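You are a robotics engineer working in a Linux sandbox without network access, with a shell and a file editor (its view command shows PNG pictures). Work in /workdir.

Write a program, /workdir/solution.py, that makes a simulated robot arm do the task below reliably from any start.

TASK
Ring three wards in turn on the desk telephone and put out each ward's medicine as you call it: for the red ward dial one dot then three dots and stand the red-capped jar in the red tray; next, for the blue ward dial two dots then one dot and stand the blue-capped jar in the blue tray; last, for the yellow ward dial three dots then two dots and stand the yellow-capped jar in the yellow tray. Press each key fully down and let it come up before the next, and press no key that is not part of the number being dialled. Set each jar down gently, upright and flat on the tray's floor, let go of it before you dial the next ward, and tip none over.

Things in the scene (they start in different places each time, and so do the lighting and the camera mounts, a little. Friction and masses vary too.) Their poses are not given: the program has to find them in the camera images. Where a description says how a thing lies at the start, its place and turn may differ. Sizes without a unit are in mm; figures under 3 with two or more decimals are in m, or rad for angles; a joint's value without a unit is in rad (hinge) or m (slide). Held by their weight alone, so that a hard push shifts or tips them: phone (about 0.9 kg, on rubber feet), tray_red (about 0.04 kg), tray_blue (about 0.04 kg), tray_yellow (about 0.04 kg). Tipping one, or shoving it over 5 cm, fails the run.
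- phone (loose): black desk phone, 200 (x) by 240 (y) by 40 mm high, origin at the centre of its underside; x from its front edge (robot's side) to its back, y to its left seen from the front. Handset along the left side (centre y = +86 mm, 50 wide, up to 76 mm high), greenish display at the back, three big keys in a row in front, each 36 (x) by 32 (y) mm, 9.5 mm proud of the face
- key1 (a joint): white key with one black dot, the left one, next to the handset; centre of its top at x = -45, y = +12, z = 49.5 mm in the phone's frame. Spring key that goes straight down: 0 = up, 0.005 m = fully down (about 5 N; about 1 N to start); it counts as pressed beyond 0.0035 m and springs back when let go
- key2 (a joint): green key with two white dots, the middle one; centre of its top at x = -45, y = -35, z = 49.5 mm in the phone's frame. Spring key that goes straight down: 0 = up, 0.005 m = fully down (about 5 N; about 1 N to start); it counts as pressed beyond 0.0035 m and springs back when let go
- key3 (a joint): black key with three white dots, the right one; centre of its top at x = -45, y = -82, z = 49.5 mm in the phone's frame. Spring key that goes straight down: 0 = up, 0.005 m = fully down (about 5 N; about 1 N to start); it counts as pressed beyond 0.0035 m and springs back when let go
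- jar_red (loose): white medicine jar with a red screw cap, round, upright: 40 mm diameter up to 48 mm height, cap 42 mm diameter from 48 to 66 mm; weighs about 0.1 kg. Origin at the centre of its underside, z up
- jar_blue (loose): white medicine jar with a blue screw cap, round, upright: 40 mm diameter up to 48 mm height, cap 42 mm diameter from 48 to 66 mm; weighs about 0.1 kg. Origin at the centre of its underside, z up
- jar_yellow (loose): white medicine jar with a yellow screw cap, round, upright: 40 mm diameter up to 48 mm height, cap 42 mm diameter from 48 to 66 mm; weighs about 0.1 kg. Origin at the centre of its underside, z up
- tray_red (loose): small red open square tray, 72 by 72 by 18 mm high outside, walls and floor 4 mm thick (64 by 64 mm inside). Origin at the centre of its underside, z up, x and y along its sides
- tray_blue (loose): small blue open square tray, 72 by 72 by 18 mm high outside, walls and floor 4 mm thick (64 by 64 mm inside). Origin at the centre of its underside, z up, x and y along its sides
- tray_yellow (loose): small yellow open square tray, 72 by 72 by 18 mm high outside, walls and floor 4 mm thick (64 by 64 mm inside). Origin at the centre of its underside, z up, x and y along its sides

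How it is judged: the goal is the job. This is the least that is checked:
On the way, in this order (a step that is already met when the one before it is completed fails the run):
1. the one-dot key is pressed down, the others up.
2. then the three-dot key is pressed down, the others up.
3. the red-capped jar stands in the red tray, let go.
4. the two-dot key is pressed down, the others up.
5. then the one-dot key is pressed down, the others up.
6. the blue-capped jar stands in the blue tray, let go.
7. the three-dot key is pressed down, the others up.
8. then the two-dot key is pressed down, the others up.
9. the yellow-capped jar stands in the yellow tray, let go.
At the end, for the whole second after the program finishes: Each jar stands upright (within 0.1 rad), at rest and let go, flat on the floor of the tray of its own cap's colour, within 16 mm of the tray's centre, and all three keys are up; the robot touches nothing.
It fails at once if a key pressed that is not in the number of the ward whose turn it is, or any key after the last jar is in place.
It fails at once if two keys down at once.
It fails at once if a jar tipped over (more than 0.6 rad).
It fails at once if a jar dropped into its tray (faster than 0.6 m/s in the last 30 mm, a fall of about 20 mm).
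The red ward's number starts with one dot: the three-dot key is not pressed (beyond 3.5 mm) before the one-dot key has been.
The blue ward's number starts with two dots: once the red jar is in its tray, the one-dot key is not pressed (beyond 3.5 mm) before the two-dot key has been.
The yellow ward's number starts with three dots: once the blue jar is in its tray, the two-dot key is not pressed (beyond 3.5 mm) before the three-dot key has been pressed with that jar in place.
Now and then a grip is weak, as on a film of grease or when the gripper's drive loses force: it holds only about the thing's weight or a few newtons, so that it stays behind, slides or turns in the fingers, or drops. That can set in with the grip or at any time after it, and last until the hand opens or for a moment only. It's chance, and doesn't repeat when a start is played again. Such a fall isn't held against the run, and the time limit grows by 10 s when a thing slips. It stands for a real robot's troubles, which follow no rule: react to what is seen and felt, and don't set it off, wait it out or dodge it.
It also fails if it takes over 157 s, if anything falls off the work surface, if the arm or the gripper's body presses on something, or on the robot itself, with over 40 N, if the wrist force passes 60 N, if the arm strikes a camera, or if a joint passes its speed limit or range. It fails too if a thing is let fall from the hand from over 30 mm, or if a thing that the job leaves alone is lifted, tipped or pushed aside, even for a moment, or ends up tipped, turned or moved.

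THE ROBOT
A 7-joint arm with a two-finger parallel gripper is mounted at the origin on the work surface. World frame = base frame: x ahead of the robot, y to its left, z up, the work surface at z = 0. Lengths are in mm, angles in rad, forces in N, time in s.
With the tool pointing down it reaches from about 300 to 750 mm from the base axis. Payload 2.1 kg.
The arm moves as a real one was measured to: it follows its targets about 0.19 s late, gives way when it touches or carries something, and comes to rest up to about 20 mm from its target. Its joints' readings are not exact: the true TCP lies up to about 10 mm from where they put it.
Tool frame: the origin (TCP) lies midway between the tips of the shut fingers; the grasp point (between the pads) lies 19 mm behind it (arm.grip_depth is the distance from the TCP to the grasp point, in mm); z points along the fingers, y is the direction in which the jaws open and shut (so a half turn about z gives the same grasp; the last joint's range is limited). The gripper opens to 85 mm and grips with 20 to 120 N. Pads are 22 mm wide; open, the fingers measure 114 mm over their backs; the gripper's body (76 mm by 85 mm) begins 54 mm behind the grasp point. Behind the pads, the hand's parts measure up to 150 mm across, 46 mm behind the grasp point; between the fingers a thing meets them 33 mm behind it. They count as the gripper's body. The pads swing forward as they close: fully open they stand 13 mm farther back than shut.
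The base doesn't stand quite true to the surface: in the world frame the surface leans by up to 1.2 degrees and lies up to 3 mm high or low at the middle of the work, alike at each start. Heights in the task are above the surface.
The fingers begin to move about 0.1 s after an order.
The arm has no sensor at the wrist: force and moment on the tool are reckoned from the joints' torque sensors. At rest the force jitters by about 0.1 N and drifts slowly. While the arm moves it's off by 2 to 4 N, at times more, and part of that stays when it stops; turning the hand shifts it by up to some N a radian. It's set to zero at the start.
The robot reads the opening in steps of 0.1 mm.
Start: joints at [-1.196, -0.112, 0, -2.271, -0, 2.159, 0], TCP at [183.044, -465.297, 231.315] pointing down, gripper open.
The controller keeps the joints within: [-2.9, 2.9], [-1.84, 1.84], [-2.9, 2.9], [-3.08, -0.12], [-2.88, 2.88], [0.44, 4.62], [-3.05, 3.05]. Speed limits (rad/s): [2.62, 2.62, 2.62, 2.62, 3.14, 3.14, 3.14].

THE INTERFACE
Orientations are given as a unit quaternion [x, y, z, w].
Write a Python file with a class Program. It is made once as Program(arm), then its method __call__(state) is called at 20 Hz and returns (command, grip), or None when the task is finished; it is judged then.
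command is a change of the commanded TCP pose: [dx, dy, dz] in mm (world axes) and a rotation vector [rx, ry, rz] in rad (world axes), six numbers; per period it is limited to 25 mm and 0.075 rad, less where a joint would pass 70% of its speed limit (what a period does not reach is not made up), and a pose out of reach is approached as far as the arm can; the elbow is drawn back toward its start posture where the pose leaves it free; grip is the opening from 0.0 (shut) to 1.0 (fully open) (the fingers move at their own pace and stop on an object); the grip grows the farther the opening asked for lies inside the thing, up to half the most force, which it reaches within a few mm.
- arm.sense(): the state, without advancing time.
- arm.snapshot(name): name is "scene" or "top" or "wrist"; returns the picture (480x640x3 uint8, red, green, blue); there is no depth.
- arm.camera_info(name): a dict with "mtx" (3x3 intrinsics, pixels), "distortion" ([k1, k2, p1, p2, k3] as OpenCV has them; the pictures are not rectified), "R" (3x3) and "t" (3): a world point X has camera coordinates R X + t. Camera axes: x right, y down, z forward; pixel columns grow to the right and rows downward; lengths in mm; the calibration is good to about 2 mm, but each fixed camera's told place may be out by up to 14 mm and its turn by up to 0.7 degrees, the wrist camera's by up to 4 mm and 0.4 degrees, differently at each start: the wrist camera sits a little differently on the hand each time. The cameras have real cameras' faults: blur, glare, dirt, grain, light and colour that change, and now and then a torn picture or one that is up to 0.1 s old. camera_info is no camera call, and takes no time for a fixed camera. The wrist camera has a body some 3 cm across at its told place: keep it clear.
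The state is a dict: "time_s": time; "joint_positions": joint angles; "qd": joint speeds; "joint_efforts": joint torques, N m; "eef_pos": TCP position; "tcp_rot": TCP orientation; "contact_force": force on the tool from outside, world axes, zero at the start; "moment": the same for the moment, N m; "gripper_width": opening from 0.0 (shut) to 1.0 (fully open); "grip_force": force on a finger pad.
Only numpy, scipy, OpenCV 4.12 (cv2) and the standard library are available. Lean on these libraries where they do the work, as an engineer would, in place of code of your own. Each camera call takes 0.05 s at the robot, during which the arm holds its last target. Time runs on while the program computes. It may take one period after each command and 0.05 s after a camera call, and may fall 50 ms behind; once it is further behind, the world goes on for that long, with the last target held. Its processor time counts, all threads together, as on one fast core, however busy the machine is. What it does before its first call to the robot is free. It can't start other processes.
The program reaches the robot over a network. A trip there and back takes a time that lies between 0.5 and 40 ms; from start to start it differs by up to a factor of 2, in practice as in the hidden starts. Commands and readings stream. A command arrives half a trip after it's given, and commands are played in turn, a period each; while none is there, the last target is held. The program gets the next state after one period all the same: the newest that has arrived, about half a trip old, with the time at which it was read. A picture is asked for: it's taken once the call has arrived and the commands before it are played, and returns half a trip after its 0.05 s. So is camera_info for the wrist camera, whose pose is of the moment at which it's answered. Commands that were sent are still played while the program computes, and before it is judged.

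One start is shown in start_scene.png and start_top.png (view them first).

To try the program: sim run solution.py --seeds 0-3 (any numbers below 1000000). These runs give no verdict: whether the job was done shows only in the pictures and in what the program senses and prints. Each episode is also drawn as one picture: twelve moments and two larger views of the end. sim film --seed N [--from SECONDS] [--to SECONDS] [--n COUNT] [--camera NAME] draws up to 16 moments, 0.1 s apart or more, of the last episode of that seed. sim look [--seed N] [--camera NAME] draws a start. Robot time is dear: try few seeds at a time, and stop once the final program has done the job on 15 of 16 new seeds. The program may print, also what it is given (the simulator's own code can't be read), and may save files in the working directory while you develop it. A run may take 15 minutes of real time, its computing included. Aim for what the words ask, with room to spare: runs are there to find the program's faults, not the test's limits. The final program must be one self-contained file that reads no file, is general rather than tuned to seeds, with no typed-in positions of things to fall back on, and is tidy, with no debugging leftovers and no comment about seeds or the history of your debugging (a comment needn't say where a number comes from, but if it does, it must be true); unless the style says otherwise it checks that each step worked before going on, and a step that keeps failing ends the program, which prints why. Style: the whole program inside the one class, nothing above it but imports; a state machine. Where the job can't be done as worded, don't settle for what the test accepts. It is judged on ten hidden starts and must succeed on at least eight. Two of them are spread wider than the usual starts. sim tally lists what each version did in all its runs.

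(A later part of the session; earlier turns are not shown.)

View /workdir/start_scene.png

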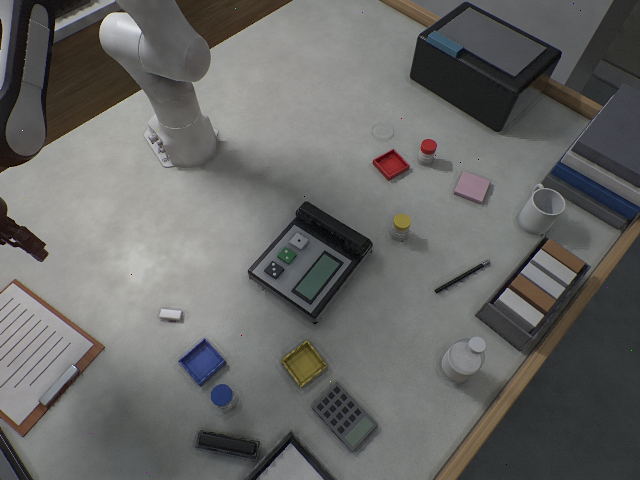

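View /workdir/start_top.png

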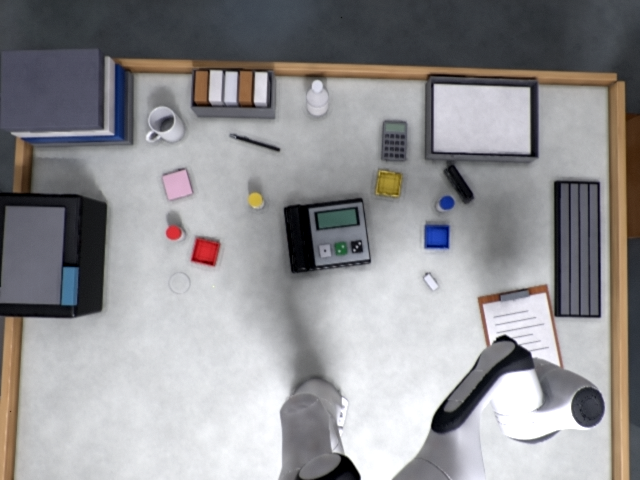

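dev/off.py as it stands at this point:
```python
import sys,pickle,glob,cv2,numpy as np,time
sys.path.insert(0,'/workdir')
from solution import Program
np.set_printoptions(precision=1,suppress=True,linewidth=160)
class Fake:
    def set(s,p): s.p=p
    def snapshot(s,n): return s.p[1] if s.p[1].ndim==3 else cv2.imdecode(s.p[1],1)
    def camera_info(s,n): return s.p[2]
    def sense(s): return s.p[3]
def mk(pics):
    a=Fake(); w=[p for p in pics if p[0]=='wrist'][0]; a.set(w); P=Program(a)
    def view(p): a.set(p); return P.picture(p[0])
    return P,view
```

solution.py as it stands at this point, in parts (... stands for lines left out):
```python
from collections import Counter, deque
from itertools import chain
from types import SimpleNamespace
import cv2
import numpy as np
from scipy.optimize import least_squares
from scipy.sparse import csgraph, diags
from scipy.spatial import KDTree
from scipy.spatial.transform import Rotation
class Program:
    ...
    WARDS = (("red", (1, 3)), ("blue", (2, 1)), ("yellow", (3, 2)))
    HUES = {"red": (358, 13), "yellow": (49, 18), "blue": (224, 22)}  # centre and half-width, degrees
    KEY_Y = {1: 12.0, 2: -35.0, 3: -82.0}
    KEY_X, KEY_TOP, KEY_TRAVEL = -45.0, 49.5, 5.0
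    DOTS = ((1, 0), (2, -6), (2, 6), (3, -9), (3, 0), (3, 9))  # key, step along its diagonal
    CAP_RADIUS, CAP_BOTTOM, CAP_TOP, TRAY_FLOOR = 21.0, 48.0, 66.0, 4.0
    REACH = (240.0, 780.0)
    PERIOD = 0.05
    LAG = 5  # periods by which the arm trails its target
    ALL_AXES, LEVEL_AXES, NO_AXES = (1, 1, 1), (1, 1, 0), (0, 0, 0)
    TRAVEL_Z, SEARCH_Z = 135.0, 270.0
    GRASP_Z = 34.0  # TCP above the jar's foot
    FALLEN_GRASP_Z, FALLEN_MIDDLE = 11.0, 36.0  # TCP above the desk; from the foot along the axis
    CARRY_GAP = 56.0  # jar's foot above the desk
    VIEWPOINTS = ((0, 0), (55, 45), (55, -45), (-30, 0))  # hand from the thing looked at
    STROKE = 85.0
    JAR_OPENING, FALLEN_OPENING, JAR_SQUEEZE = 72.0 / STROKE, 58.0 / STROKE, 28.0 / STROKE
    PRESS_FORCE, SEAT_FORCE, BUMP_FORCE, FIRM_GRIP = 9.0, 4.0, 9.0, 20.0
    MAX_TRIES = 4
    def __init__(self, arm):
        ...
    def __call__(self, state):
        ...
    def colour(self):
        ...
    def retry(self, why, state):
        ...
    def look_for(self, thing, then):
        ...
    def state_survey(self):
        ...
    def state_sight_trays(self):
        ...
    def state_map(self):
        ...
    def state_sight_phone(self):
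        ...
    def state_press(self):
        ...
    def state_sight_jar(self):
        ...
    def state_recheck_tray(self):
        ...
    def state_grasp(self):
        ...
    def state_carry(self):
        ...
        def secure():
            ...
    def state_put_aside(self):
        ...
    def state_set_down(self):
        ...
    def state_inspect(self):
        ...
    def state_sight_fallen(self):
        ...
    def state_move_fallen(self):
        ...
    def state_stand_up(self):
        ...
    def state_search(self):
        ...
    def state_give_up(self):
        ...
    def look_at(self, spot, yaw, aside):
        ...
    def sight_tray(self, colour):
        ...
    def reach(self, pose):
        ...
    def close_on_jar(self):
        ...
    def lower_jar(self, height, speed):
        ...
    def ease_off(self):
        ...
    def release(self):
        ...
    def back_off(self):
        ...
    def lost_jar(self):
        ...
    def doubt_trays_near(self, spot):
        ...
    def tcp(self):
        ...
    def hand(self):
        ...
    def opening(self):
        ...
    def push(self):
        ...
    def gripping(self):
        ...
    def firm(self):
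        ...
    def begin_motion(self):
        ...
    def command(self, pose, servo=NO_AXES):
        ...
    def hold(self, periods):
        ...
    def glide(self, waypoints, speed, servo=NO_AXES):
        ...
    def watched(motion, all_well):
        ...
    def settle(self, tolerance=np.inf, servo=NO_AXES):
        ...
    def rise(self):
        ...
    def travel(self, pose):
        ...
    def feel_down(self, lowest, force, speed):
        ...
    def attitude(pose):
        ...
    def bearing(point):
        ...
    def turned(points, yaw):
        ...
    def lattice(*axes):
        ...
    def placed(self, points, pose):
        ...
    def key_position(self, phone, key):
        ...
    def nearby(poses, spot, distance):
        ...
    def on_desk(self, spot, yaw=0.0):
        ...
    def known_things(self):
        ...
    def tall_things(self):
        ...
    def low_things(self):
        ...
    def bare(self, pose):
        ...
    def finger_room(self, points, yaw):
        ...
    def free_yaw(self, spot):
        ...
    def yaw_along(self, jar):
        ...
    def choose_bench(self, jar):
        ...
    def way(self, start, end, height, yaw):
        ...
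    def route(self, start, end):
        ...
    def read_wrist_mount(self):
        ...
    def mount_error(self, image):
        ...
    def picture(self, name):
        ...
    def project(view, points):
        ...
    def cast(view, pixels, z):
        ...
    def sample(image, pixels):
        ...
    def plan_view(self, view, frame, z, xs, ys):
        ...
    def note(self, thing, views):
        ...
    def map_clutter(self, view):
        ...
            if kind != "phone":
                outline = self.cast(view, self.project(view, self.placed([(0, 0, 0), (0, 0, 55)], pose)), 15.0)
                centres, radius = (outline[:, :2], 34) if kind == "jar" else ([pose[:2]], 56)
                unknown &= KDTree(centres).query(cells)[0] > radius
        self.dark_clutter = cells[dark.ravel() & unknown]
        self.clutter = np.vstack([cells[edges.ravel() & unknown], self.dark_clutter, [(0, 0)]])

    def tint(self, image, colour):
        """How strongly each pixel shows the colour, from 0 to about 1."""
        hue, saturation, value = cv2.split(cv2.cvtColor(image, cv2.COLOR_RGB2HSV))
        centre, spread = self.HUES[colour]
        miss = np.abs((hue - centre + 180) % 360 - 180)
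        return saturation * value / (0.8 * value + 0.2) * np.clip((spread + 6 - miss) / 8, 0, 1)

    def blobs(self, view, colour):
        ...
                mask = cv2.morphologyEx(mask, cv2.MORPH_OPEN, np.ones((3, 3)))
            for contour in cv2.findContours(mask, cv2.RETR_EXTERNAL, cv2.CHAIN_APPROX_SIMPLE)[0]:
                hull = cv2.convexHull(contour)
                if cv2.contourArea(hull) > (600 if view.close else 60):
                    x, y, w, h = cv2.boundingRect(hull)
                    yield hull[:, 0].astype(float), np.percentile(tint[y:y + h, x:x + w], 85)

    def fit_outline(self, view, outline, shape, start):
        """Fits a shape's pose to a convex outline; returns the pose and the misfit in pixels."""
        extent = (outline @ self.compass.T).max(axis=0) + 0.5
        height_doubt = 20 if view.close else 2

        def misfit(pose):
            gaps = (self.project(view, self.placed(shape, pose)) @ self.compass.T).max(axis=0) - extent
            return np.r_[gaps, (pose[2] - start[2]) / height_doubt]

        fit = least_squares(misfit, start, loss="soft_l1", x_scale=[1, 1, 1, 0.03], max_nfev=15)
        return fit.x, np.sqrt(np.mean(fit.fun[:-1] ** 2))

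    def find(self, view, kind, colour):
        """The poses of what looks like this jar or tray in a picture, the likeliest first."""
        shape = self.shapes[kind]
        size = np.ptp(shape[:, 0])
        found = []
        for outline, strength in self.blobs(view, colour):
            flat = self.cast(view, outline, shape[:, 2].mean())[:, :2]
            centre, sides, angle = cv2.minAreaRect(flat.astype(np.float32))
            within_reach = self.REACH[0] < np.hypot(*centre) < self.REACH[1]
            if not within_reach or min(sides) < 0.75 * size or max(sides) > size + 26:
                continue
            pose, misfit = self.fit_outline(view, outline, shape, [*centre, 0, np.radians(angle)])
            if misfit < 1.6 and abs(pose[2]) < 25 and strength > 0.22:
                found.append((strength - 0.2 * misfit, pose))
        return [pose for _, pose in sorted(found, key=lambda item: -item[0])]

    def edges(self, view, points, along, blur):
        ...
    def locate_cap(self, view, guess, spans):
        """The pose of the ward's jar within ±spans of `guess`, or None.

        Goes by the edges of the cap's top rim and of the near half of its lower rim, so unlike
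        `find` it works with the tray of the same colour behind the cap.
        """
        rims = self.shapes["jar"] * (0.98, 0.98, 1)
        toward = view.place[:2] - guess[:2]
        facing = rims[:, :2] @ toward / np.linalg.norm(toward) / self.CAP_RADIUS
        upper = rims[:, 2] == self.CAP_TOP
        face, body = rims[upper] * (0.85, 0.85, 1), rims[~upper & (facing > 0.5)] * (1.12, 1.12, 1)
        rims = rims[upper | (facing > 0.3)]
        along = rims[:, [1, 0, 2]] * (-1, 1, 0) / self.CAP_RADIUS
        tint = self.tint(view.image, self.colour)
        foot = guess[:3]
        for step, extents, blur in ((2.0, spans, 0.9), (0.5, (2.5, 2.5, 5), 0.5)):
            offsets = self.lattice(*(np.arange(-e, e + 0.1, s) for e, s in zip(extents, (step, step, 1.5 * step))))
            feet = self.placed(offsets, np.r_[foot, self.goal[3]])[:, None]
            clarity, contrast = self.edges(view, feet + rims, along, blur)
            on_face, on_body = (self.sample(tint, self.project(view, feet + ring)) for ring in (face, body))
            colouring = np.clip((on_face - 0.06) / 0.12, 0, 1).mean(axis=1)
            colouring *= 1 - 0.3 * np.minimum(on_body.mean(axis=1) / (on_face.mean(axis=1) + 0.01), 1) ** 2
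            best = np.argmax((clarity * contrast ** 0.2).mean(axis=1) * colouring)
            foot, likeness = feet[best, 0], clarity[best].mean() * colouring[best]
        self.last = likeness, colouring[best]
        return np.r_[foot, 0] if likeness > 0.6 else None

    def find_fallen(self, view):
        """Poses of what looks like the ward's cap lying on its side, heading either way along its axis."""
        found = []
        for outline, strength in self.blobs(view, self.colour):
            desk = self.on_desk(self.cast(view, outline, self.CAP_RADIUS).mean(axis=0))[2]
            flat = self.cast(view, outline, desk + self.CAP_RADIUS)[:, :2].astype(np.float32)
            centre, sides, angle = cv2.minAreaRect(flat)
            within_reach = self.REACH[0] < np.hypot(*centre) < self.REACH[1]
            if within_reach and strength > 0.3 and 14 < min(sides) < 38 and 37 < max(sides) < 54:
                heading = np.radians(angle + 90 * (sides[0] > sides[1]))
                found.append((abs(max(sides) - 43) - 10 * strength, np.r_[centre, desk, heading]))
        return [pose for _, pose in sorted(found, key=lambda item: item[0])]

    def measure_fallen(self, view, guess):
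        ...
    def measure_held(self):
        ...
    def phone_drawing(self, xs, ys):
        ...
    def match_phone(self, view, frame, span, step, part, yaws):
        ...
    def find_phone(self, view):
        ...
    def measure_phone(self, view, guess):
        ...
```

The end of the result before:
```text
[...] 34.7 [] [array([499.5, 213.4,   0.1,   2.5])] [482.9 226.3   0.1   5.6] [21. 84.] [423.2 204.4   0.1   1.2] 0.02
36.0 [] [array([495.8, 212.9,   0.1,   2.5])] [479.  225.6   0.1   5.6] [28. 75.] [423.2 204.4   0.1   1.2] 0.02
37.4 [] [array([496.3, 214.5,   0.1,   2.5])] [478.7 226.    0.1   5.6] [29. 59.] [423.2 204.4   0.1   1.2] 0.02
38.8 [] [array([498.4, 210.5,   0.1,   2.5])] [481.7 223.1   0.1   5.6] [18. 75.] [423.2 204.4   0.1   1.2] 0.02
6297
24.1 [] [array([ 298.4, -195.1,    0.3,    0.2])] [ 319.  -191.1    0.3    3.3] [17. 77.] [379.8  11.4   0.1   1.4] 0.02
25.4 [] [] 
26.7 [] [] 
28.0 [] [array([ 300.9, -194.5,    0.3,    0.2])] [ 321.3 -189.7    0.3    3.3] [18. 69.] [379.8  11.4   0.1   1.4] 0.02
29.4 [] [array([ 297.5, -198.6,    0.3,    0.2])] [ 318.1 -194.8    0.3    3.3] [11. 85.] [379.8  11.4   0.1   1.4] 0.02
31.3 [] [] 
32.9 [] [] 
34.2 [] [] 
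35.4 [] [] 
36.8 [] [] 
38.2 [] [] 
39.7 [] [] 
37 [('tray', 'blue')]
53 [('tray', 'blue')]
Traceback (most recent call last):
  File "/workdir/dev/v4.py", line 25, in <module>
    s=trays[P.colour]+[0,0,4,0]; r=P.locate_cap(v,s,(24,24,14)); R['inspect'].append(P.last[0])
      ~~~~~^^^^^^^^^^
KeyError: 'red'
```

```bash
cd /workdir; cat > dev/v7.py <<'E'
import sys; sys.path.insert(0,'dev')
from off import *
from collections import defaultdict
H=defaultdict(list)
for f in sorted(glob.glob('data/r_*'))[2:]:
    l,pics=pickle.load(open(f,'rb')); P,view=mk(pics); got=[]
    for p in pics:
        if p[4]=='sight_trays' or p[0]!='wrist':
            v=view(p)
            for c in P.HUES:
              for k in ('tray','jar'):
                r=P.find(v,k,c)
                if r:
                    u=P.project(v,r[0][:3]+[0,0,4 if k=='tray' else 66]).astype(int); h=cv2.cvtColor(v.image,cv2.COLOR_RGB2HSV)[min(u[1],479),u[0],0]; H[c,p[0]].append((h+90)%360-90)
                    if k=='tray' and v.close and np.linalg.norm(r[0][:2]-P.tcp()[:2])<50: got.append(c)
    if len(set(got))<3: print(f,got,[p[4] for p in pics[:8]])
for k in sorted(H): print(k,np.percentile(H[k],[0,5,50,95,100]))
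E
python3 dev/v7.py
```

```text
data/r_1799218744671191684.pkl ['blue', 'yellow'] ['survey', 'survey', 'survey', 'sight_trays', 'sight_trays', 'sight_trays', 'sight_phone', 'sight_jar']
data/r_1799219239852050719.pkl ['blue', 'yellow'] ['survey', 'survey', 'survey', 'sight_trays', 'sight_trays', 'sight_trays', 'sight_phone', 'sight_jar']
('blue', 'scene') [222.6 223.5 225.7 235.5 236.2]
('blue', 'top') [224.9 225.4 228.  232.4 235.6]
('blue', 'wrist') [221.9 223.  225.8 227.4 227.9]
('red', 'scene') [-12.1  -5.8  -0.4   5.7  13.5]
('red', 'top') [-5.2 -3.9  0.3  7.4 13.2]
('red', 'wrist') [-2.3 -2.1 -1.   0.8  1. ]
('yellow', 'scene') [42.3 43.2 48.9 54.  54.7]
('yellow', 'top') [40.9 42.1 49.8 57.1 60. ]
('yellow', 'wrist') [35.1 41.6 48.7 53.9 54.2]
```

```bash
cd /workdir; cat > dev/v8.py <<'E'
import sys; sys.path.insert(0,'dev')
from off import *
out=[]
for t in ('1684','0719'):
    l,pics=pickle.load(open(glob.glob(f'data/r_*{t}.pkl')[0],'rb')); P,view=mk(pics)
    for p in pics[3:6]:
        v=view(p); ti=P.tint(v.image,'red')
        if (ti>.3).sum()>3000:
            out.append(np.hstack([np.clip(v.image[...,::-1]*200,0,255),np.dstack([ti*255]*3)]).astype(np.uint8))
            for o,s in P.blobs(v,'red'):
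                flat=P.cast(v,o,9)[:,:2]; c,sd,a=cv2.minAreaRect(flat.astype(np.float32)); print(t,np.array(c),P.tcp(),np.array(sd),s,P.fit_outline(v,o,P.shapes['tray'],[*c,0,np.radians(a)]))
cv2.imwrite('m.png',np.vstack(out))
E
python3 dev/v8.py
```

View /workdir/m.png

```text
1684 [ 424.2 -503.5] [ 435.9 -489.9  131.3] [78.5 80.6] 0.51944965 (array([ 421.8, -499.3,    9.8,    0.7]), np.float64(2.1567698132567514))
1684 [ 424.2 -503.6] [ 435.9 -489.9  131.3] [78.2 80.4] 0.5198174 (array([ 421.9, -499.6,    8.9,    0.7]), np.float64(2.1411599219395576))
1684 [ 424.6 -504. ] [ 435.9 -489.9  131.3] [77.9 79.3] 0.52068716 (array([ 421.8, -501. ,    4.9,    0.7]), np.float64(6.052843595083557))
1684 [ 423.1 -502.2] [ 435.9 -489.9  131.3] [77.2 73.3] 0.5235961 (array([ 421.3, -503.3,   -7.8,    0.7]), np.float64(11.145846795907797))
1684 [ 437.  -495.4] [ 396.4 -335.3  131.4] [51.8 78.4] 0.5795749 (array([ 481.3, -582.1, -117.2,    0.5]), np.float64(6.198686277354015))
1684 [ 436.9 -495.5] [ 396.4 -335.3  131.4] [51.6 78.4] 0.5795749 (array([ 481.5, -581.7, -117.5,    0.5]), np.float64(6.270047464860317))
1684 [ 437.3 -495.2] [ 396.4 -335.3  131.4] [50.2 78. ] 0.5799243 (array([ 484.5, -587.4, -125.3,    0.5]), np.float64(6.521851292588403))
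1684 [ 436.8 -495.5] [ 396.4 -335.3  131.4] [47.7 78.7] 0.5807961 (array([ 486.4, -591.5, -130.3,    0.5]), np.float64(6.838290853441389))
0719 [ 641.5 -241.1] [ 597.9 -216.8  131. ] [47.5 15.7] 0.25153515 (array([ 806.3, -315.5, -383.1,  -10. ]), np.float64(10.062431273052013))
0719 [ 605.1 -243.4] [ 597.9 -216.8  131. ] [77.6 75.9] 0.49423242 (array([ 604.2, -244. ,   -3.5,    1.2]), np.float64(5.798715957768832))
0719 [ 460.  -278.9] [ 597.9 -216.8  131. ] [61. 26.] 0.5920854 (array([ 461.4, -297.2,  -56.7,    1.3]), np.float64(40.54847864868498))
0719 [ 605.2 -243.9] [ 597.9 -216.8  131. ] [76.8 74.4] 0.49607813 (array([ 605.3, -245.9,   -8.4,    1.2]), np.float64(5.522193084152753))
0719 [ 459.9 -279.1] [ 597.9 -216.8  131. ] [60.4 26. ] 0.5920854 (array([ 461.5, -297.7,  -57.4,    1.3]), np.float64(40.84533509758091))
0719 [ 602.4 -242.6] [ 597.9 -216.8  131. ] [76.8 65.1] 0.49953791 (array([ 606.8, -251.8,  -32.1,    1.3]), np.float64(9.971957959644874))
0719 [ 458.8 -280.6] [ 597.9 -216.8  131. ] [56.8 25. ] 0.5920854 (array([ 451. , -321.9,  -98. ,    1.2]), np.float64(35.89912870319519))
0719 [ 589.6 -238.1] [ 597.9 -216.8  131. ] [75.6 36.9] 0.51210564 (array([ 608.2, -248. ,  -94.8,    1.4]), np.float64(13.058163796038432))
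0719 [ 457.9 -281. ] [ 597.9 -216.8  131. ] [54.6 23.5] 0.5920854 (array([ 371.9, -380.9, -289.6,    1.6]), np.float64(11.075553178361794))
```

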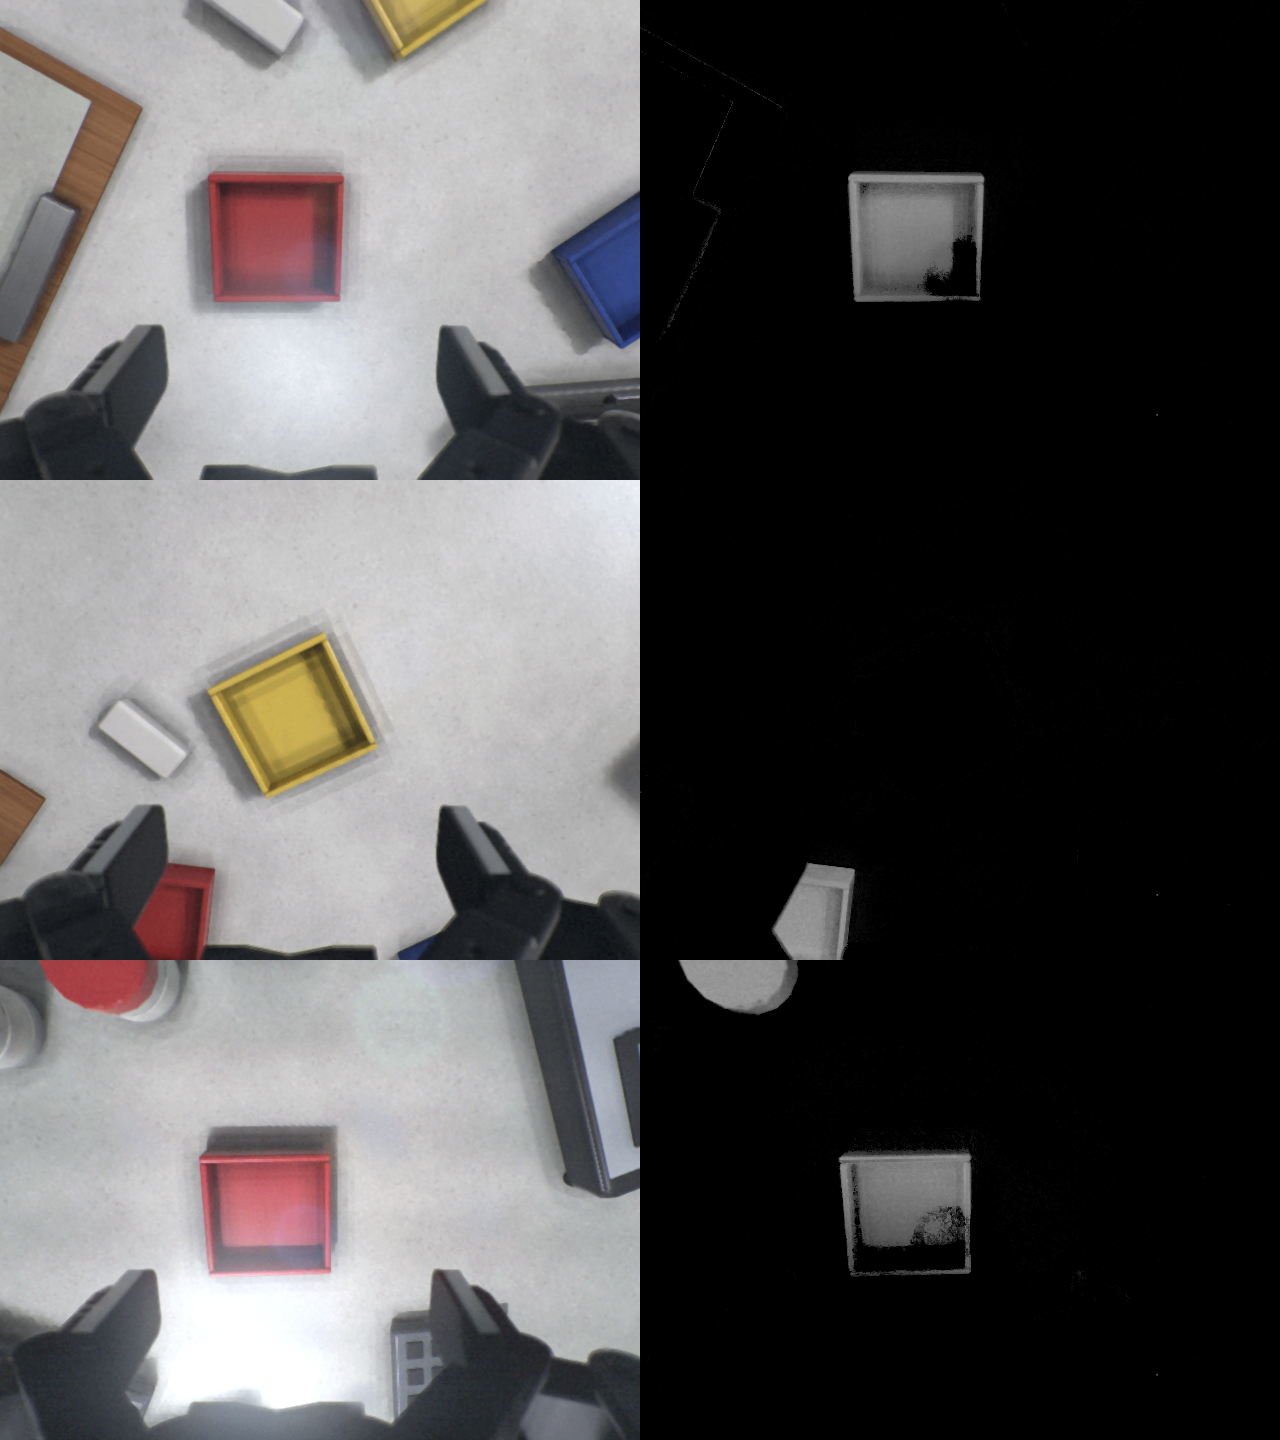

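```bash
cd /workdir; python3 - <<'E'
s=open('solution.py').read()
def between(a,b,new):
    global s
    i=s.index(a); j=s.index(b,i); s=s[:i]+new+s[j:]
between("    def tint(self","    def fit_outline",'''    def tint(self, image, colour, leeway=0):
        """How strongly each pixel shows the colour, from 0 to about 1; `leeway` widens the band of hues."""
        hue, saturation, value = cv2.split(cv2.cvtColor(image, cv2.COLOR_RGB2HSV))
        centre, spread = self.HUES[colour]
        miss = np.abs((hue - centre + 180) % 360 - 180)
        return saturation * value / (0.8 * value + 0.2) * np.clip((spread + leeway + 6 - miss) / 8, 0, 1)

    def blobs(self, view, colour):
        """Yields the convex outline and the strength of the colour's patches, at several thresholds."""
        loose, strict = self.tint(view.image, colour, self.GLARE_HUE), self.tint(view.image, colour)
        for tint, threshold in ((loose, 0.12), (loose, 0.2), (strict, 0.2), (loose, 0.3), (strict, 0.42)):
            mask = (tint > threshold).astype(np.uint8)
            if view.close:
                mask = cv2.morphologyEx(mask, cv2.MORPH_OPEN, np.ones((3, 3)))
            for contour in cv2.findContours(mask, cv2.RETR_EXTERNAL, cv2.CHAIN_APPROX_SIMPLE)[0]:
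                hull = cv2.convexHull(contour)
                if cv2.contourArea(hull) > (600 if view.close else 60):
                    x, y, w, h = cv2.boundingRect(hull)
                    strength = np.percentile(strict[y:y + h, x:x + w], 85)
                    if strength > (0.27 if view.close else 0.2):
                        yield hull[:, 0].astype(float), strength

''')
s=s.replace(" and abs(pose[2]) < 25 and strength > 0.22:"," and abs(pose[2]) < 25:").replace("within_reach and strength > 0.3 and 14","within_reach and 14")
s=s.replace("        tint = self.tint(view.image, self.colour)\n","        tint = self.tint(view.image, self.colour, self.GLARE_HUE)\n")
s=s.replace("    KEY_Y = {","    GLARE_HUE = 14  # degrees by which glare may shift a hue further\n    KEY_Y = {")
open('solution.py','w').write(s)
E
python3 dev/v7.py | head -3; python3 dev/v4.py | tail -9; python3 dev/v5.py | grep "('"; python3 dev/mk.py dev/drop.py; sim run dev/run.py --seeds 101-103
```

```text
('blue', 'scene') [222.6 223.5 225.7 233.1 236.2]
('blue', 'top') [224.9 225.4 228.2 235.6 237.2]
('blue', 'wrist') [221.9 223.  225.8 227.4 227.9]
empty [40 41 44 45 45 45 46 46 46 46 47 47 47 48 48 49 49 49 49 49 49 50 50 50 51 51 51 52 52 52 52 53 54 54 55 56]
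jar [85 85 86 86 87 87 87 87 87 87 88 88 88 89 89 89 89 89 89 90 90 90 91 91 92 92 92 92 93 93 93 93 93 93 94 96]
held [56 56 57 58 60 61 64 65 69 70 70 70 70 71 71 71 72 72 72 72 72 72 72 73 73 73 73 73 73 74 74 74 74 74 74 74 75 75 75 75 75 75 75 75 75 76 76 76 76 76 76 76 77
 77 77 77 78 78 78 78 78 78 78 78 79 79 79 79 79 79 79 79 79 80 80 80 80 80 80 81 81 81 81 81 82 82 82 82 82 83 83 83 83 84 84 84 84 84 85]
inspect [63 65 68 68 69 70 71 71 72 73 73 73 73 74 75 75 75 75 75 75 76 76 77 77 77 77 78 78 78 79 79 80 80 80 80 80 81 82 82 84 85]
jar [-0.1  0.2  0.1] [0.5 0.5 1.8] [-1.2 -1.4 -5. ] [0.8 1.5 4. ]
held [-1.9  0.  33.1] [2.9 0.7 1.7] [-9.8 -1.7 28.2] [ 3.9  1.6 36.5]
inspect [ 2.7 -1.3 -3.7] [2.5 2.3 2.4] [-5.  -5.6 -9.2] [6.7 4.4 0.5]
37 [('tray', 'blue')]
seed 101: stopped at 177.01 s: out of time (177.01 s, 2.72 s of it while the program computed)
  peaks (forces smoothed over 0.04 s; joint_speed as a share of its limit): {'wrist_N': 16.01, 'joint_speed': 0.69}
  printed:
    27 s, red ward: the grip is failing
    28 s, red ward: the jar slipped out of the fingers
    43 s, red ward: the fallen jar had to be moved to a clear place
    58 s, red ward: the fallen jar had to be stood up
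    91 s, blue ward: the grip is failing
    92 s, blue ward: the jar slipped out of the fingers
    105 s, blue ward: the fallen jar had to be moved to a clear place
    120 s, blue ward: the fallen jar had to be stood up
    150 s, yellow ward: the grip is failing
    151 s, yellow ward: the jar slipped out of the fingers
    157 s, yellow ward: the jar is not where expected
    /workdir/data/r_1799219853847529812.pkl survey@0 s_trays@0 map@6 
      s_phone@7 press@9 k[-3.3  0.3 -2.2] k[-0.6  0.3 -0. ] s_jar@17 grasp@19 carry@22 h[ 2.6 -0.4 34.3] DROP@26.6[ 431.8 -307.9   99.5] put_aside@27 s_jar@28 [nocap 0.14] s_fallen@28 move_fallen@31 s_fallen@43 stand_up@45 s_jar@58 grasp@59 carry@62 h[ 4.9 -0.4 37.2] h[ 3.5 -0.9 36.5] set_down@68 foot[ 2.5 -2.6 -1.1] inspect@71 [[-0.7 -3.6 -2. ] 0.82] 
      s_phone@72 press@74 k[-3.3  0.9 -0.3] k[-5.1  0.1 -1.5] s_jar@81 grasp@84 carry@87 h[ 4.5 -0.  44. ] DROP@90.8[308.7 -36.1  85.7] put_aside@91 s_jar@92 [nocap 0.16] s_fallen@93 move_fallen@95 s_fallen@105 stand_up@107 s_jar@120 grasp@122 carry@125 h[ 3.7  0.1 34.9] h[ 3.8 -0.  34.9] set_down@127 foot[ 1.9  0.2 -2.3] inspect@131 [[ 3.9 -1.8 -2.8] 0.72] 
      s_phone@132 press@135 k[-0.1 -0.4  1.2] k[-4.7 -0.   0.1] s_jar@142 grasp@144 carry@147 h[-1.2 -0.  35. ] DROP@150.3[310.2 -45.2  87.9] put_aside@150 s_jar@151 [nocap 0.00] [nocap 0.00] [nocap 0.00] [nocap 0.00] search@157
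    /workdir/data/r_1799219853847529812.pkl survey@0 s_trays@0 map@6 
      s_phone@7 press@9 k[-3.3  0.3 -2.2] k[-0.6  0.3 -0. ] s_jar@17 grasp@19 carry@22 h[ 2.6 -0.4 34.3] DROP@26.6[ 431.8 -307.9   99.5] put_aside@27 s_jar@28 [nocap 0.14] s_fallen@28 move_fallen@31 s_fallen@43 stand_up@45 s_jar@58 grasp@59 carry@62 h[ 4.9 -0.4 37.2] h[ 3.5 -0.9 36.5] set_down@68 foot[ 2.5 -2.6 -1.1] inspect@71 [[-0.7 -3.6 -2. ] 0.82] 
      s_phone@72 press@74 k[-3.3  0.9 -0.3] k[-5.1  0.1 -1.5] s_jar@81 grasp@84 carry@87 h[ 4.5 -0.  44. ] DROP@90.8[308.7 -36.1  85.7] put_aside@91 s_jar@92 [nocap 0.16] s_fallen@93 move_fallen@95 s_fallen@105 stand_up@107 s_jar@120 grasp@122 carry@125 h[ 3.7  0.1 34.9] h[ 3.8 -0.  34.9] set_down@127 foot[ 1.9  0.2 -2.3] inspect@131 [[ 3.9 -1.8 -2.8] 0.72] 
      s_phone@132 press@135 k[-0.1 -0.4  1.2] k[-4.7 -0.   0.1] s_jar@142 grasp@144 carry@147 h[-1.2 -0.  35. ] DROP@150.3[310.2 -45.2  87.9] put_aside@150 s_jar@151 [nocap 0.00] [nocap 0.00] [nocap 0.00] [nocap 0.00] search@157
    167 s, yellow ward: no camera shows the yellow jar
    /workdir/data/r_1799219853847529812.pkl survey@0 s_trays@0 map@6 
      s_phone@7 press@9 k[-3.3  0.3 -2.2] k[-0.6  0.3 -0. ] s_jar@17 grasp@19 carry@22 h[ 2.6 -0.4 34.3] DROP@26.6[ 431.8 -307.9   99.5] put_aside@27 s_jar@28 [nocap 0.14] s_fallen@28 move_fallen@31 s_fallen@43 stand_up@45 s_jar@58 grasp@59 carry@62 h[ 4.9 -0.4 37.2] h[ 3.5 -0.9 36.5] set_down@68 foot[ 2.5 -2.6 -1.1] inspect@71 [[-0.7 -3.6 -2. ] 0.82] 
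      s_phone@72 press@74 k[-3.3  0.9 -0.3] k[-5.1  0.1 -1.5] s_jar@81 grasp@84 carry@87 h[ 4.5 -0.  44. ] DROP@90.8[308.7 -36.1  85.7] put_aside@91 s_jar@92 [nocap 0.16] s_fallen@93 move_fallen@95 s_fallen@105 stand_up@107 s_jar@120 grasp@122 carry@125 h[ 3.7  0.1 34.9] h[ 3.8 -0.  34.9] set_down@127 foot[ 1.9  0.2 -2.3] inspect@131 [[ 3.9 -1.8 -2.8] 0.72] 
      s_phone@132 press@135 k[-0.1 -0.4  1.2] k[-4.7 -0.   0.1] s_jar@142 grasp@144 carry@147 h[-1.2 -0.  35. ] DROP@150.3[310.2 -45.2  87.9] put_aside@150 s_jar@151 [nocap 0.00] [nocap 0.00] [nocap 0.00] [nocap 0.00] search@157
    /workdir/data/r_1799219853847529812.pkl survey@0 s_trays@0 map@6 
      s_phone@7 press@9 k[-3.3  0.3 -2.2] k[-0.6  0.3 -0. ] s_jar@17 grasp@19 carry@22 h[ 2.6 -0.4 34.3] DROP@26.6[ 431.8 -307.9   99.5] put_aside@27 s_jar@28 [nocap 0.14] s_fallen@28 move_fallen@31 s_fallen@43 stand_up@45 s_jar@58 grasp@59 carry@62 h[ 4.9 -0.4 37.2] h[ 3.5 -0.9 36.5] set_down@68 foot[ 2.5 -2.6 -1.1] inspect@71 [[-0.7 -3.6 -2. ] 0.82] 
      s_phone@72 press@74 k[-3.3  0.9 -0.3] k[-5.1  0.1 -1.5] s_jar@81 grasp@84 carry@87 h[ 4.5 -0.  44. ] DROP@90.8[308.7 -36.1  85.7] put_aside@91 s_jar@92 [nocap 0.16] s_fallen@93 move_fallen@95 s_fallen@105 stand_up@107 s_jar@120 grasp@122 carry@125 h[ 3.7  0.1 34.9] h[ 3.8 -0.  34.9] set_down@127 foot[ 1.9  0.2 -2.3] inspect@131 [[ 3.9 -1.8 -2.8] 0.72] 
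      s_phone@132 press@135 k[-0.1 -0.4  1.2] k[-4.7 -0.   0.1] s_jar@142 grasp@144 carry@147 h[-1.2 -0.  35. ] DROP@150.3[310.2 -45.2  87.9] put_aside@150 s_jar@151 [nocap 0.00] [nocap 0.00] [nocap 0.00] [nocap 0.00] search@157 s_jar@173
seed 102: stopped at 177.01 s: out of time (177.01 s, 2.34 s of it while the program computed)
  peaks (forces smoothed over 0.04 s; joint_speed as a share of its limit): {'wrist_N': 12.27, 'joint_speed': 0.71}
  printed:
    24 s, red ward: the grip is failing
    25 s, red ward: the jar slipped out of the fingers
    37 s, red ward: the fallen jar had to be moved to a clear place
    51 s, red ward: the fallen jar had to be stood up
    83 s, blue ward: the grip is failing
    84 s, blue ward: the jar slipped out of the fingers
    95 s, blue ward: the fallen jar had to be moved to a clear place
    110 s, blue ward: the fallen jar had to be stood up
    142 s, yellow ward: the jar slipped out of the fingers
    154 s, yellow ward: the fallen jar had to be moved to a clear place
    /workdir/data/r_1799219853768841636.pkl survey@0 s_trays@0 map@6 
      s_phone@7 press@10 k[-0.5 -0.  -3.3] k[-3.6  1.4 -2. ] s_jar@17 grasp@20 carry@23 h[-7.3  0.3 28.2] DROP@23.8[428.9 270.7  74.4] put_aside@24 s_jar@25 [nocap 0.11] s_fallen@26 move_fallen@28 s_fallen@37 stand_up@39 s_jar@51 recheck_tray@52 s_jar@54 grasp@55 carry@58 h[ 5.2  0.  35.4] h[ 4.  -1.  34.1] set_down@61 foot[ 1.  -4.3  3.2] inspect@64 [[ 3.1 -4.8 -1.2] 0.80] 
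      s_phone@65 press@68 k[-3.5  1.  -0.7] k[-1.2 -1.  -1.5] s_jar@75 grasp@78 carry@81 h[-0.1 -0.8 31. ] DROP@82.6[ 516.5 -496.2   84.9] put_aside@83 s_jar@84 [nocap 0.05] s_fallen@85 move_fallen@86 s_fallen@95 stand_up@97 s_jar@110 grasp@111 carry@113 h[ 1.7 -0.5 34.8] h[ 1.1  0.4 34.1] set_down@119 foot[ 0.7  3.  -1.2] inspect@123 [[  3.   -0.9 -10.2] 0.76] 
      s_phone@124 press@127 k[-3.1  0.7 -1.2] k[-1.6 -0.6 -1.9] s_jar@134 grasp@136 carry@139 h[-3.  -0.1 32.2] DROP@140.9[ 502.  -310.7   99.8] h[-0.2  0.5 42.5] set_down@141 s_jar@142 [nocap 0.45] s_fallen@143 move_fallen@145 s_fallen@154 stand_up@156
    /workdir/data/r_1799219853768841636.pkl survey@0 s_trays@0 map@6 
      s_phone@7 press@10 k[-0.5 -0.  -3.3] k[-3.6  1.4 -2. ] s_jar@17 grasp@20 carry@23 h[-7.3  0.3 28.2] DROP@23.8[428.9 270.7  74.4] put_aside@24 s_jar@25 [nocap 0.11] s_fallen@26 move_fallen@28 s_fallen@37 stand_up@39 s_jar@51 recheck_tray@52 s_jar@54 grasp@55 carry@58 h[ 5.2  0.  35.4] h[ 4.  -1.  34.1] set_down@61 foot[ 1.  -4.3  3.2] inspect@64 [[ 3.1 -4.8 -1.2] 0.80] 
      s_phone@65 press@68 k[-3.5  1.  -0.7] k[-1.2 -1.  -1.5] s_jar@75 grasp@78 carry@81 h[-0.1 -0.8 31. ] DROP@82.6[ 516.5 -496.2   84.9] put_aside@83 s_jar@84 [nocap 0.05] s_fallen@85 move_fallen@86 s_fallen@95 stand_up@97 s_jar@110 grasp@111 carry@113 h[ 1.7 -0.5 34.8] h[ 1.1  0.4 34.1] set_down@119 foot[ 0.7  3.  -1.2] inspect@123 [[  3.   -0.9 -10.2] 0.76] 
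      s_phone@124 press@127 k[-3.1  0.7 -1.2] k[-1.6 -0.6 -1.9] s_jar@134 grasp@136 carry@139 h[-3.  -0.1 32.2] DROP@140.9[ 502.  -310.7   99.8] h[-0.2  0.5 42.5] set_down@141 s_jar@142 [nocap 0.45] s_fallen@143 move_fallen@145 s_fallen@154 stand_up@156
    168 s, yellow ward: the fallen jar had to be stood up
    /workdir/data/r_1799219853768841636.pkl survey@0 s_trays@0 map@6 
      s_phone@7 press@10 k[-0.5 -0.  -3.3] k[-3.6  1.4 -2. ] s_jar@17 grasp@20 carry@23 h[-7.3  0.3 28.2] DROP@23.8[428.9 270.7  74.4] put_aside@24 s_jar@25 [nocap 0.11] s_fallen@26 move_fallen@28 s_fallen@37 stand_up@39 s_jar@51 recheck_tray@52 s_jar@54 grasp@55 carry@58 h[ 5.2  0.  35.4] h[ 4.  -1.  34.1] set_down@61 foot[ 1.  -4.3  3.2] inspect@64 [[ 3.1 -4.8 -1.2] 0.80] 
      s_phone@65 press@68 k[-3.5  1.  -0.7] k[-1.2 -1.  -1.5] s_jar@75 grasp@78 carry@81 h[-0.1 -0.8 31. ] DROP@82.6[ 516.5 -496.2   84.9] put_aside@83 s_jar@84 [nocap 0.05] s_fallen@85 move_fallen@86 s_fallen@95 stand_up@97 s_jar@110 grasp@111 carry@113 h[ 1.7 -0.5 34.8] h[ 1.1  0.4 34.1] set_down@119 foot[ 0.7  3.  -1.2] inspect@123 [[  3.   -0.9 -10.2] 0.76] 
      s_phone@124 press@127 k[-3.1  0.7 -1.2] k[-1.6 -0.6 -1.9] s_jar@134 grasp@136 carry@139 h[-3.  -0.1 32.2] DROP@140.9[ 502.  -310.7   99.8] h[-0.2  0.5 42.5] set_down@141 s_jar@142 [nocap 0.45] s_fallen@143 move_fallen@145 s_fallen@154 stand_up@156 s_jar@168 recheck_tray@169
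    /workdir/data/r_1799219853768841636.pkl survey@0 s_trays@0 map@6 
      s_phone@7 press@10 k[-0.5 -0.  -3.3] k[-3.6  1.4 -2. ] s_jar@17 grasp@20 carry@23 h[-7.3  0.3 28.2] DROP@23.8[428.9 270.7  74.4] put_aside@24 s_jar@25 [nocap 0.11] s_fallen@26 move_fallen@28 s_fallen@37 stand_up@39 s_jar@51 recheck_tray@52 s_jar@54 grasp@55 carry@58 h[ 5.2  0.  35.4] h[ 4.  -1.  34.1] set_down@61 foot[ 1.  -4.3  3.2] inspect@64 [[ 3.1 -4.8 -1.2] 0.80] 
      s_phone@65 press@68 k[-3.5  1.  -0.7] k[-1.2 -1.  -1.5] s_jar@75 grasp@78 carry@81 h[-0.1 -0.8 31. ] DROP@82.6[ 516.5 -496.2   84.9] put_aside@83 s_jar@84 [nocap 0.05] s_fallen@85 move_fallen@86 s_fallen@95 stand_up@97 s_jar@110 grasp@111 carry@113 h[ 1.7 -0.5 34.8] h[ 1.1  0.4 34.1] set_down@119 foot[ 0.7  3.  -1.2] inspect@123 [[  3.   -0.9 -10.2] 0.76] 
      s_phone@124 press@127 k[-3.1  0.7 -1.2] k[-1.6 -0.6 -1.9] s_jar@134 grasp@136 carry@139 h[-3.  -0.1 32.2] DROP@140.9[ 502.  -310.7   99.8] h[-0.2  0.5 42.5] set_down@141 s_jar@142 [nocap 0.45] s_fallen@143 move_fallen@145 s_fallen@154 stand_up@156 s_jar@168 recheck_tray@169 s_jar@171 grasp@173
seed 103: stopped at 167.01 s: out of time (167.01 s, 2.22 s of it while the program computed)
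  peaks (forces smoothed over 0.04 s; joint_speed as a share of its limit): {'wrist_N': 14.83, 'joint_speed': 0.7}
  printed:
    22 s, red ward: the grip is failing
    23 s, red ward: the jar slipped out of the fingers
    36 s, red ward: the fallen jar had to be moved to a clear place
    50 s, red ward: the fallen jar had to be stood up
    83 s, blue ward: the grip is failing
    84 s, blue ward: the jar slipped out of the fingers
    89 s, blue ward: the fallen jar cannot be made out
    104 s, blue ward: the fallen jar had to be moved to a clear place
    118 s, blue ward: the fallen jar had to be stood up
    146 s, yellow ward: the grip is failing
    147 s, yellow ward: the jar slipped out of the fingers
    /workdir/data/r_1799219853769838956.pkl survey@0 s_trays@0 map@6 
      s_phone@7 press@9 k[-1.4  0.9 -1.3] k[-4.4  1.8  0.5] s_jar@16 grasp@18 carry@21 DROP@21.6[ 413.7 -308.8   71.6] put_aside@22 s_jar@23 [nocap 0.12] s_fallen@24 move_fallen@25 s_fallen@36 stand_up@38 s_jar@50 grasp@51 carry@54 h[ 5.9 -0.5 34.7] h[ 6.3  0.8 34.6] set_down@59 foot[-1.6  6.8 -0.1] inspect@63 [[-2.2  4.  -4.3] 0.61] 
      s_phone@64 press@66 k[-2.1  0.2  0.6] k[-4.5  0.1 -0.4] s_jar@74 recheck_tray@76 s_jar@77 grasp@79 carry@82 h[ 4.7  0.8 36.5] DROP@83.0[ 337.8 -340.7   90.6] put_aside@83 s_jar@84 [nocap 0.03] s_fallen@85 search@89 s_jar@90 [nocap 0.21] s_fallen@92 move_fallen@95 s_fallen@104 stand_up@106 s_jar@118 grasp@119 carry@122 h[ 8.6  0.5 32.8] [nocap 0.53] h[ 8.6  0.5 32.8] set_down@125 foot[-10.1   1.7   3.7] inspect@129 [[-9.2  2.4  4.8] 0.67] 
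      s_phone@130 press@132 k[-3.6  1.3  2.7] k[-4.6  0.8  1.8] s_jar@139 grasp@141 carry@145 h[ 7.4  0.8 37.1] DROP@145.8[412.5 346.6  76.5] put_aside@146 s_jar@147 [nocap 0.01] s_fallen@148 move_fallen@151
    160 s, yellow ward: the fallen jar had to be moved to a clear place
    /workdir/data/r_1799219853769838956.pkl survey@0 s_trays@0 map@6 
      s_phone@7 press@9 k[-1.4  0.9 -1.3] k[-4.4  1.8  0.5] s_jar@16 grasp@18 carry@21 DROP@21.6[ 413.7 -308.8   71.6] put_aside@22 s_jar@23 [nocap 0.12] s_fallen@24 move_fallen@25 s_fallen@36 stand_up@38 s_jar@50 grasp@51 carry@54 h[ 5.9 -0.5 34.7] h[ 6.3  0.8 34.6] set_down@59 foot[-1.6  6.8 -0.1] inspect@63 [[-2.2  4.  -4.3] 0.61] 
      s_phone@64 press@66 k[-2.1  0.2  0.6] k[-4.5  0.1 -0.4] s_jar@74 recheck_tray@76 s_jar@77 grasp@79 carry@82 h[ 4.7  0.8 36.5] DROP@83.0[ 337.8 -340.7   90.6] put_aside@83 s_jar@84 [nocap 0.03] s_fallen@85 search@89 s_jar@90 [nocap 0.21] s_fallen@92 move_fallen@95 s_fallen@104 stand_up@106 s_jar@118 grasp@119 carry@122 h[ 8.6  0.5 32.8] [nocap 0.53] h[ 8.6  0.5 32.8] set_down@125 foot[-10.1   1.7   3.7] inspect@129 [[-9.2  2.4  4.8] 0.67] 
      s_phone@130 press@132 k[-3.6  1.3  2.7] k[-4.6  0.8  1.8] s_jar@139 grasp@141 carry@145 h[ 7.4  0.8 37.1] DROP@145.8[412.5 346.6  76.5] put_aside@146 s_jar@147 [nocap 0.01] s_fallen@148 move_fallen@151 s_fallen@160 stand_up@162
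seed 101 drawn, picture: /workdir/pics/film_30_101.png
seed 102 drawn, picture: /workdir/pics/film_30_102.png
seed 103 drawn, picture: /workdir/pics/film_30_103.png
3 run
```

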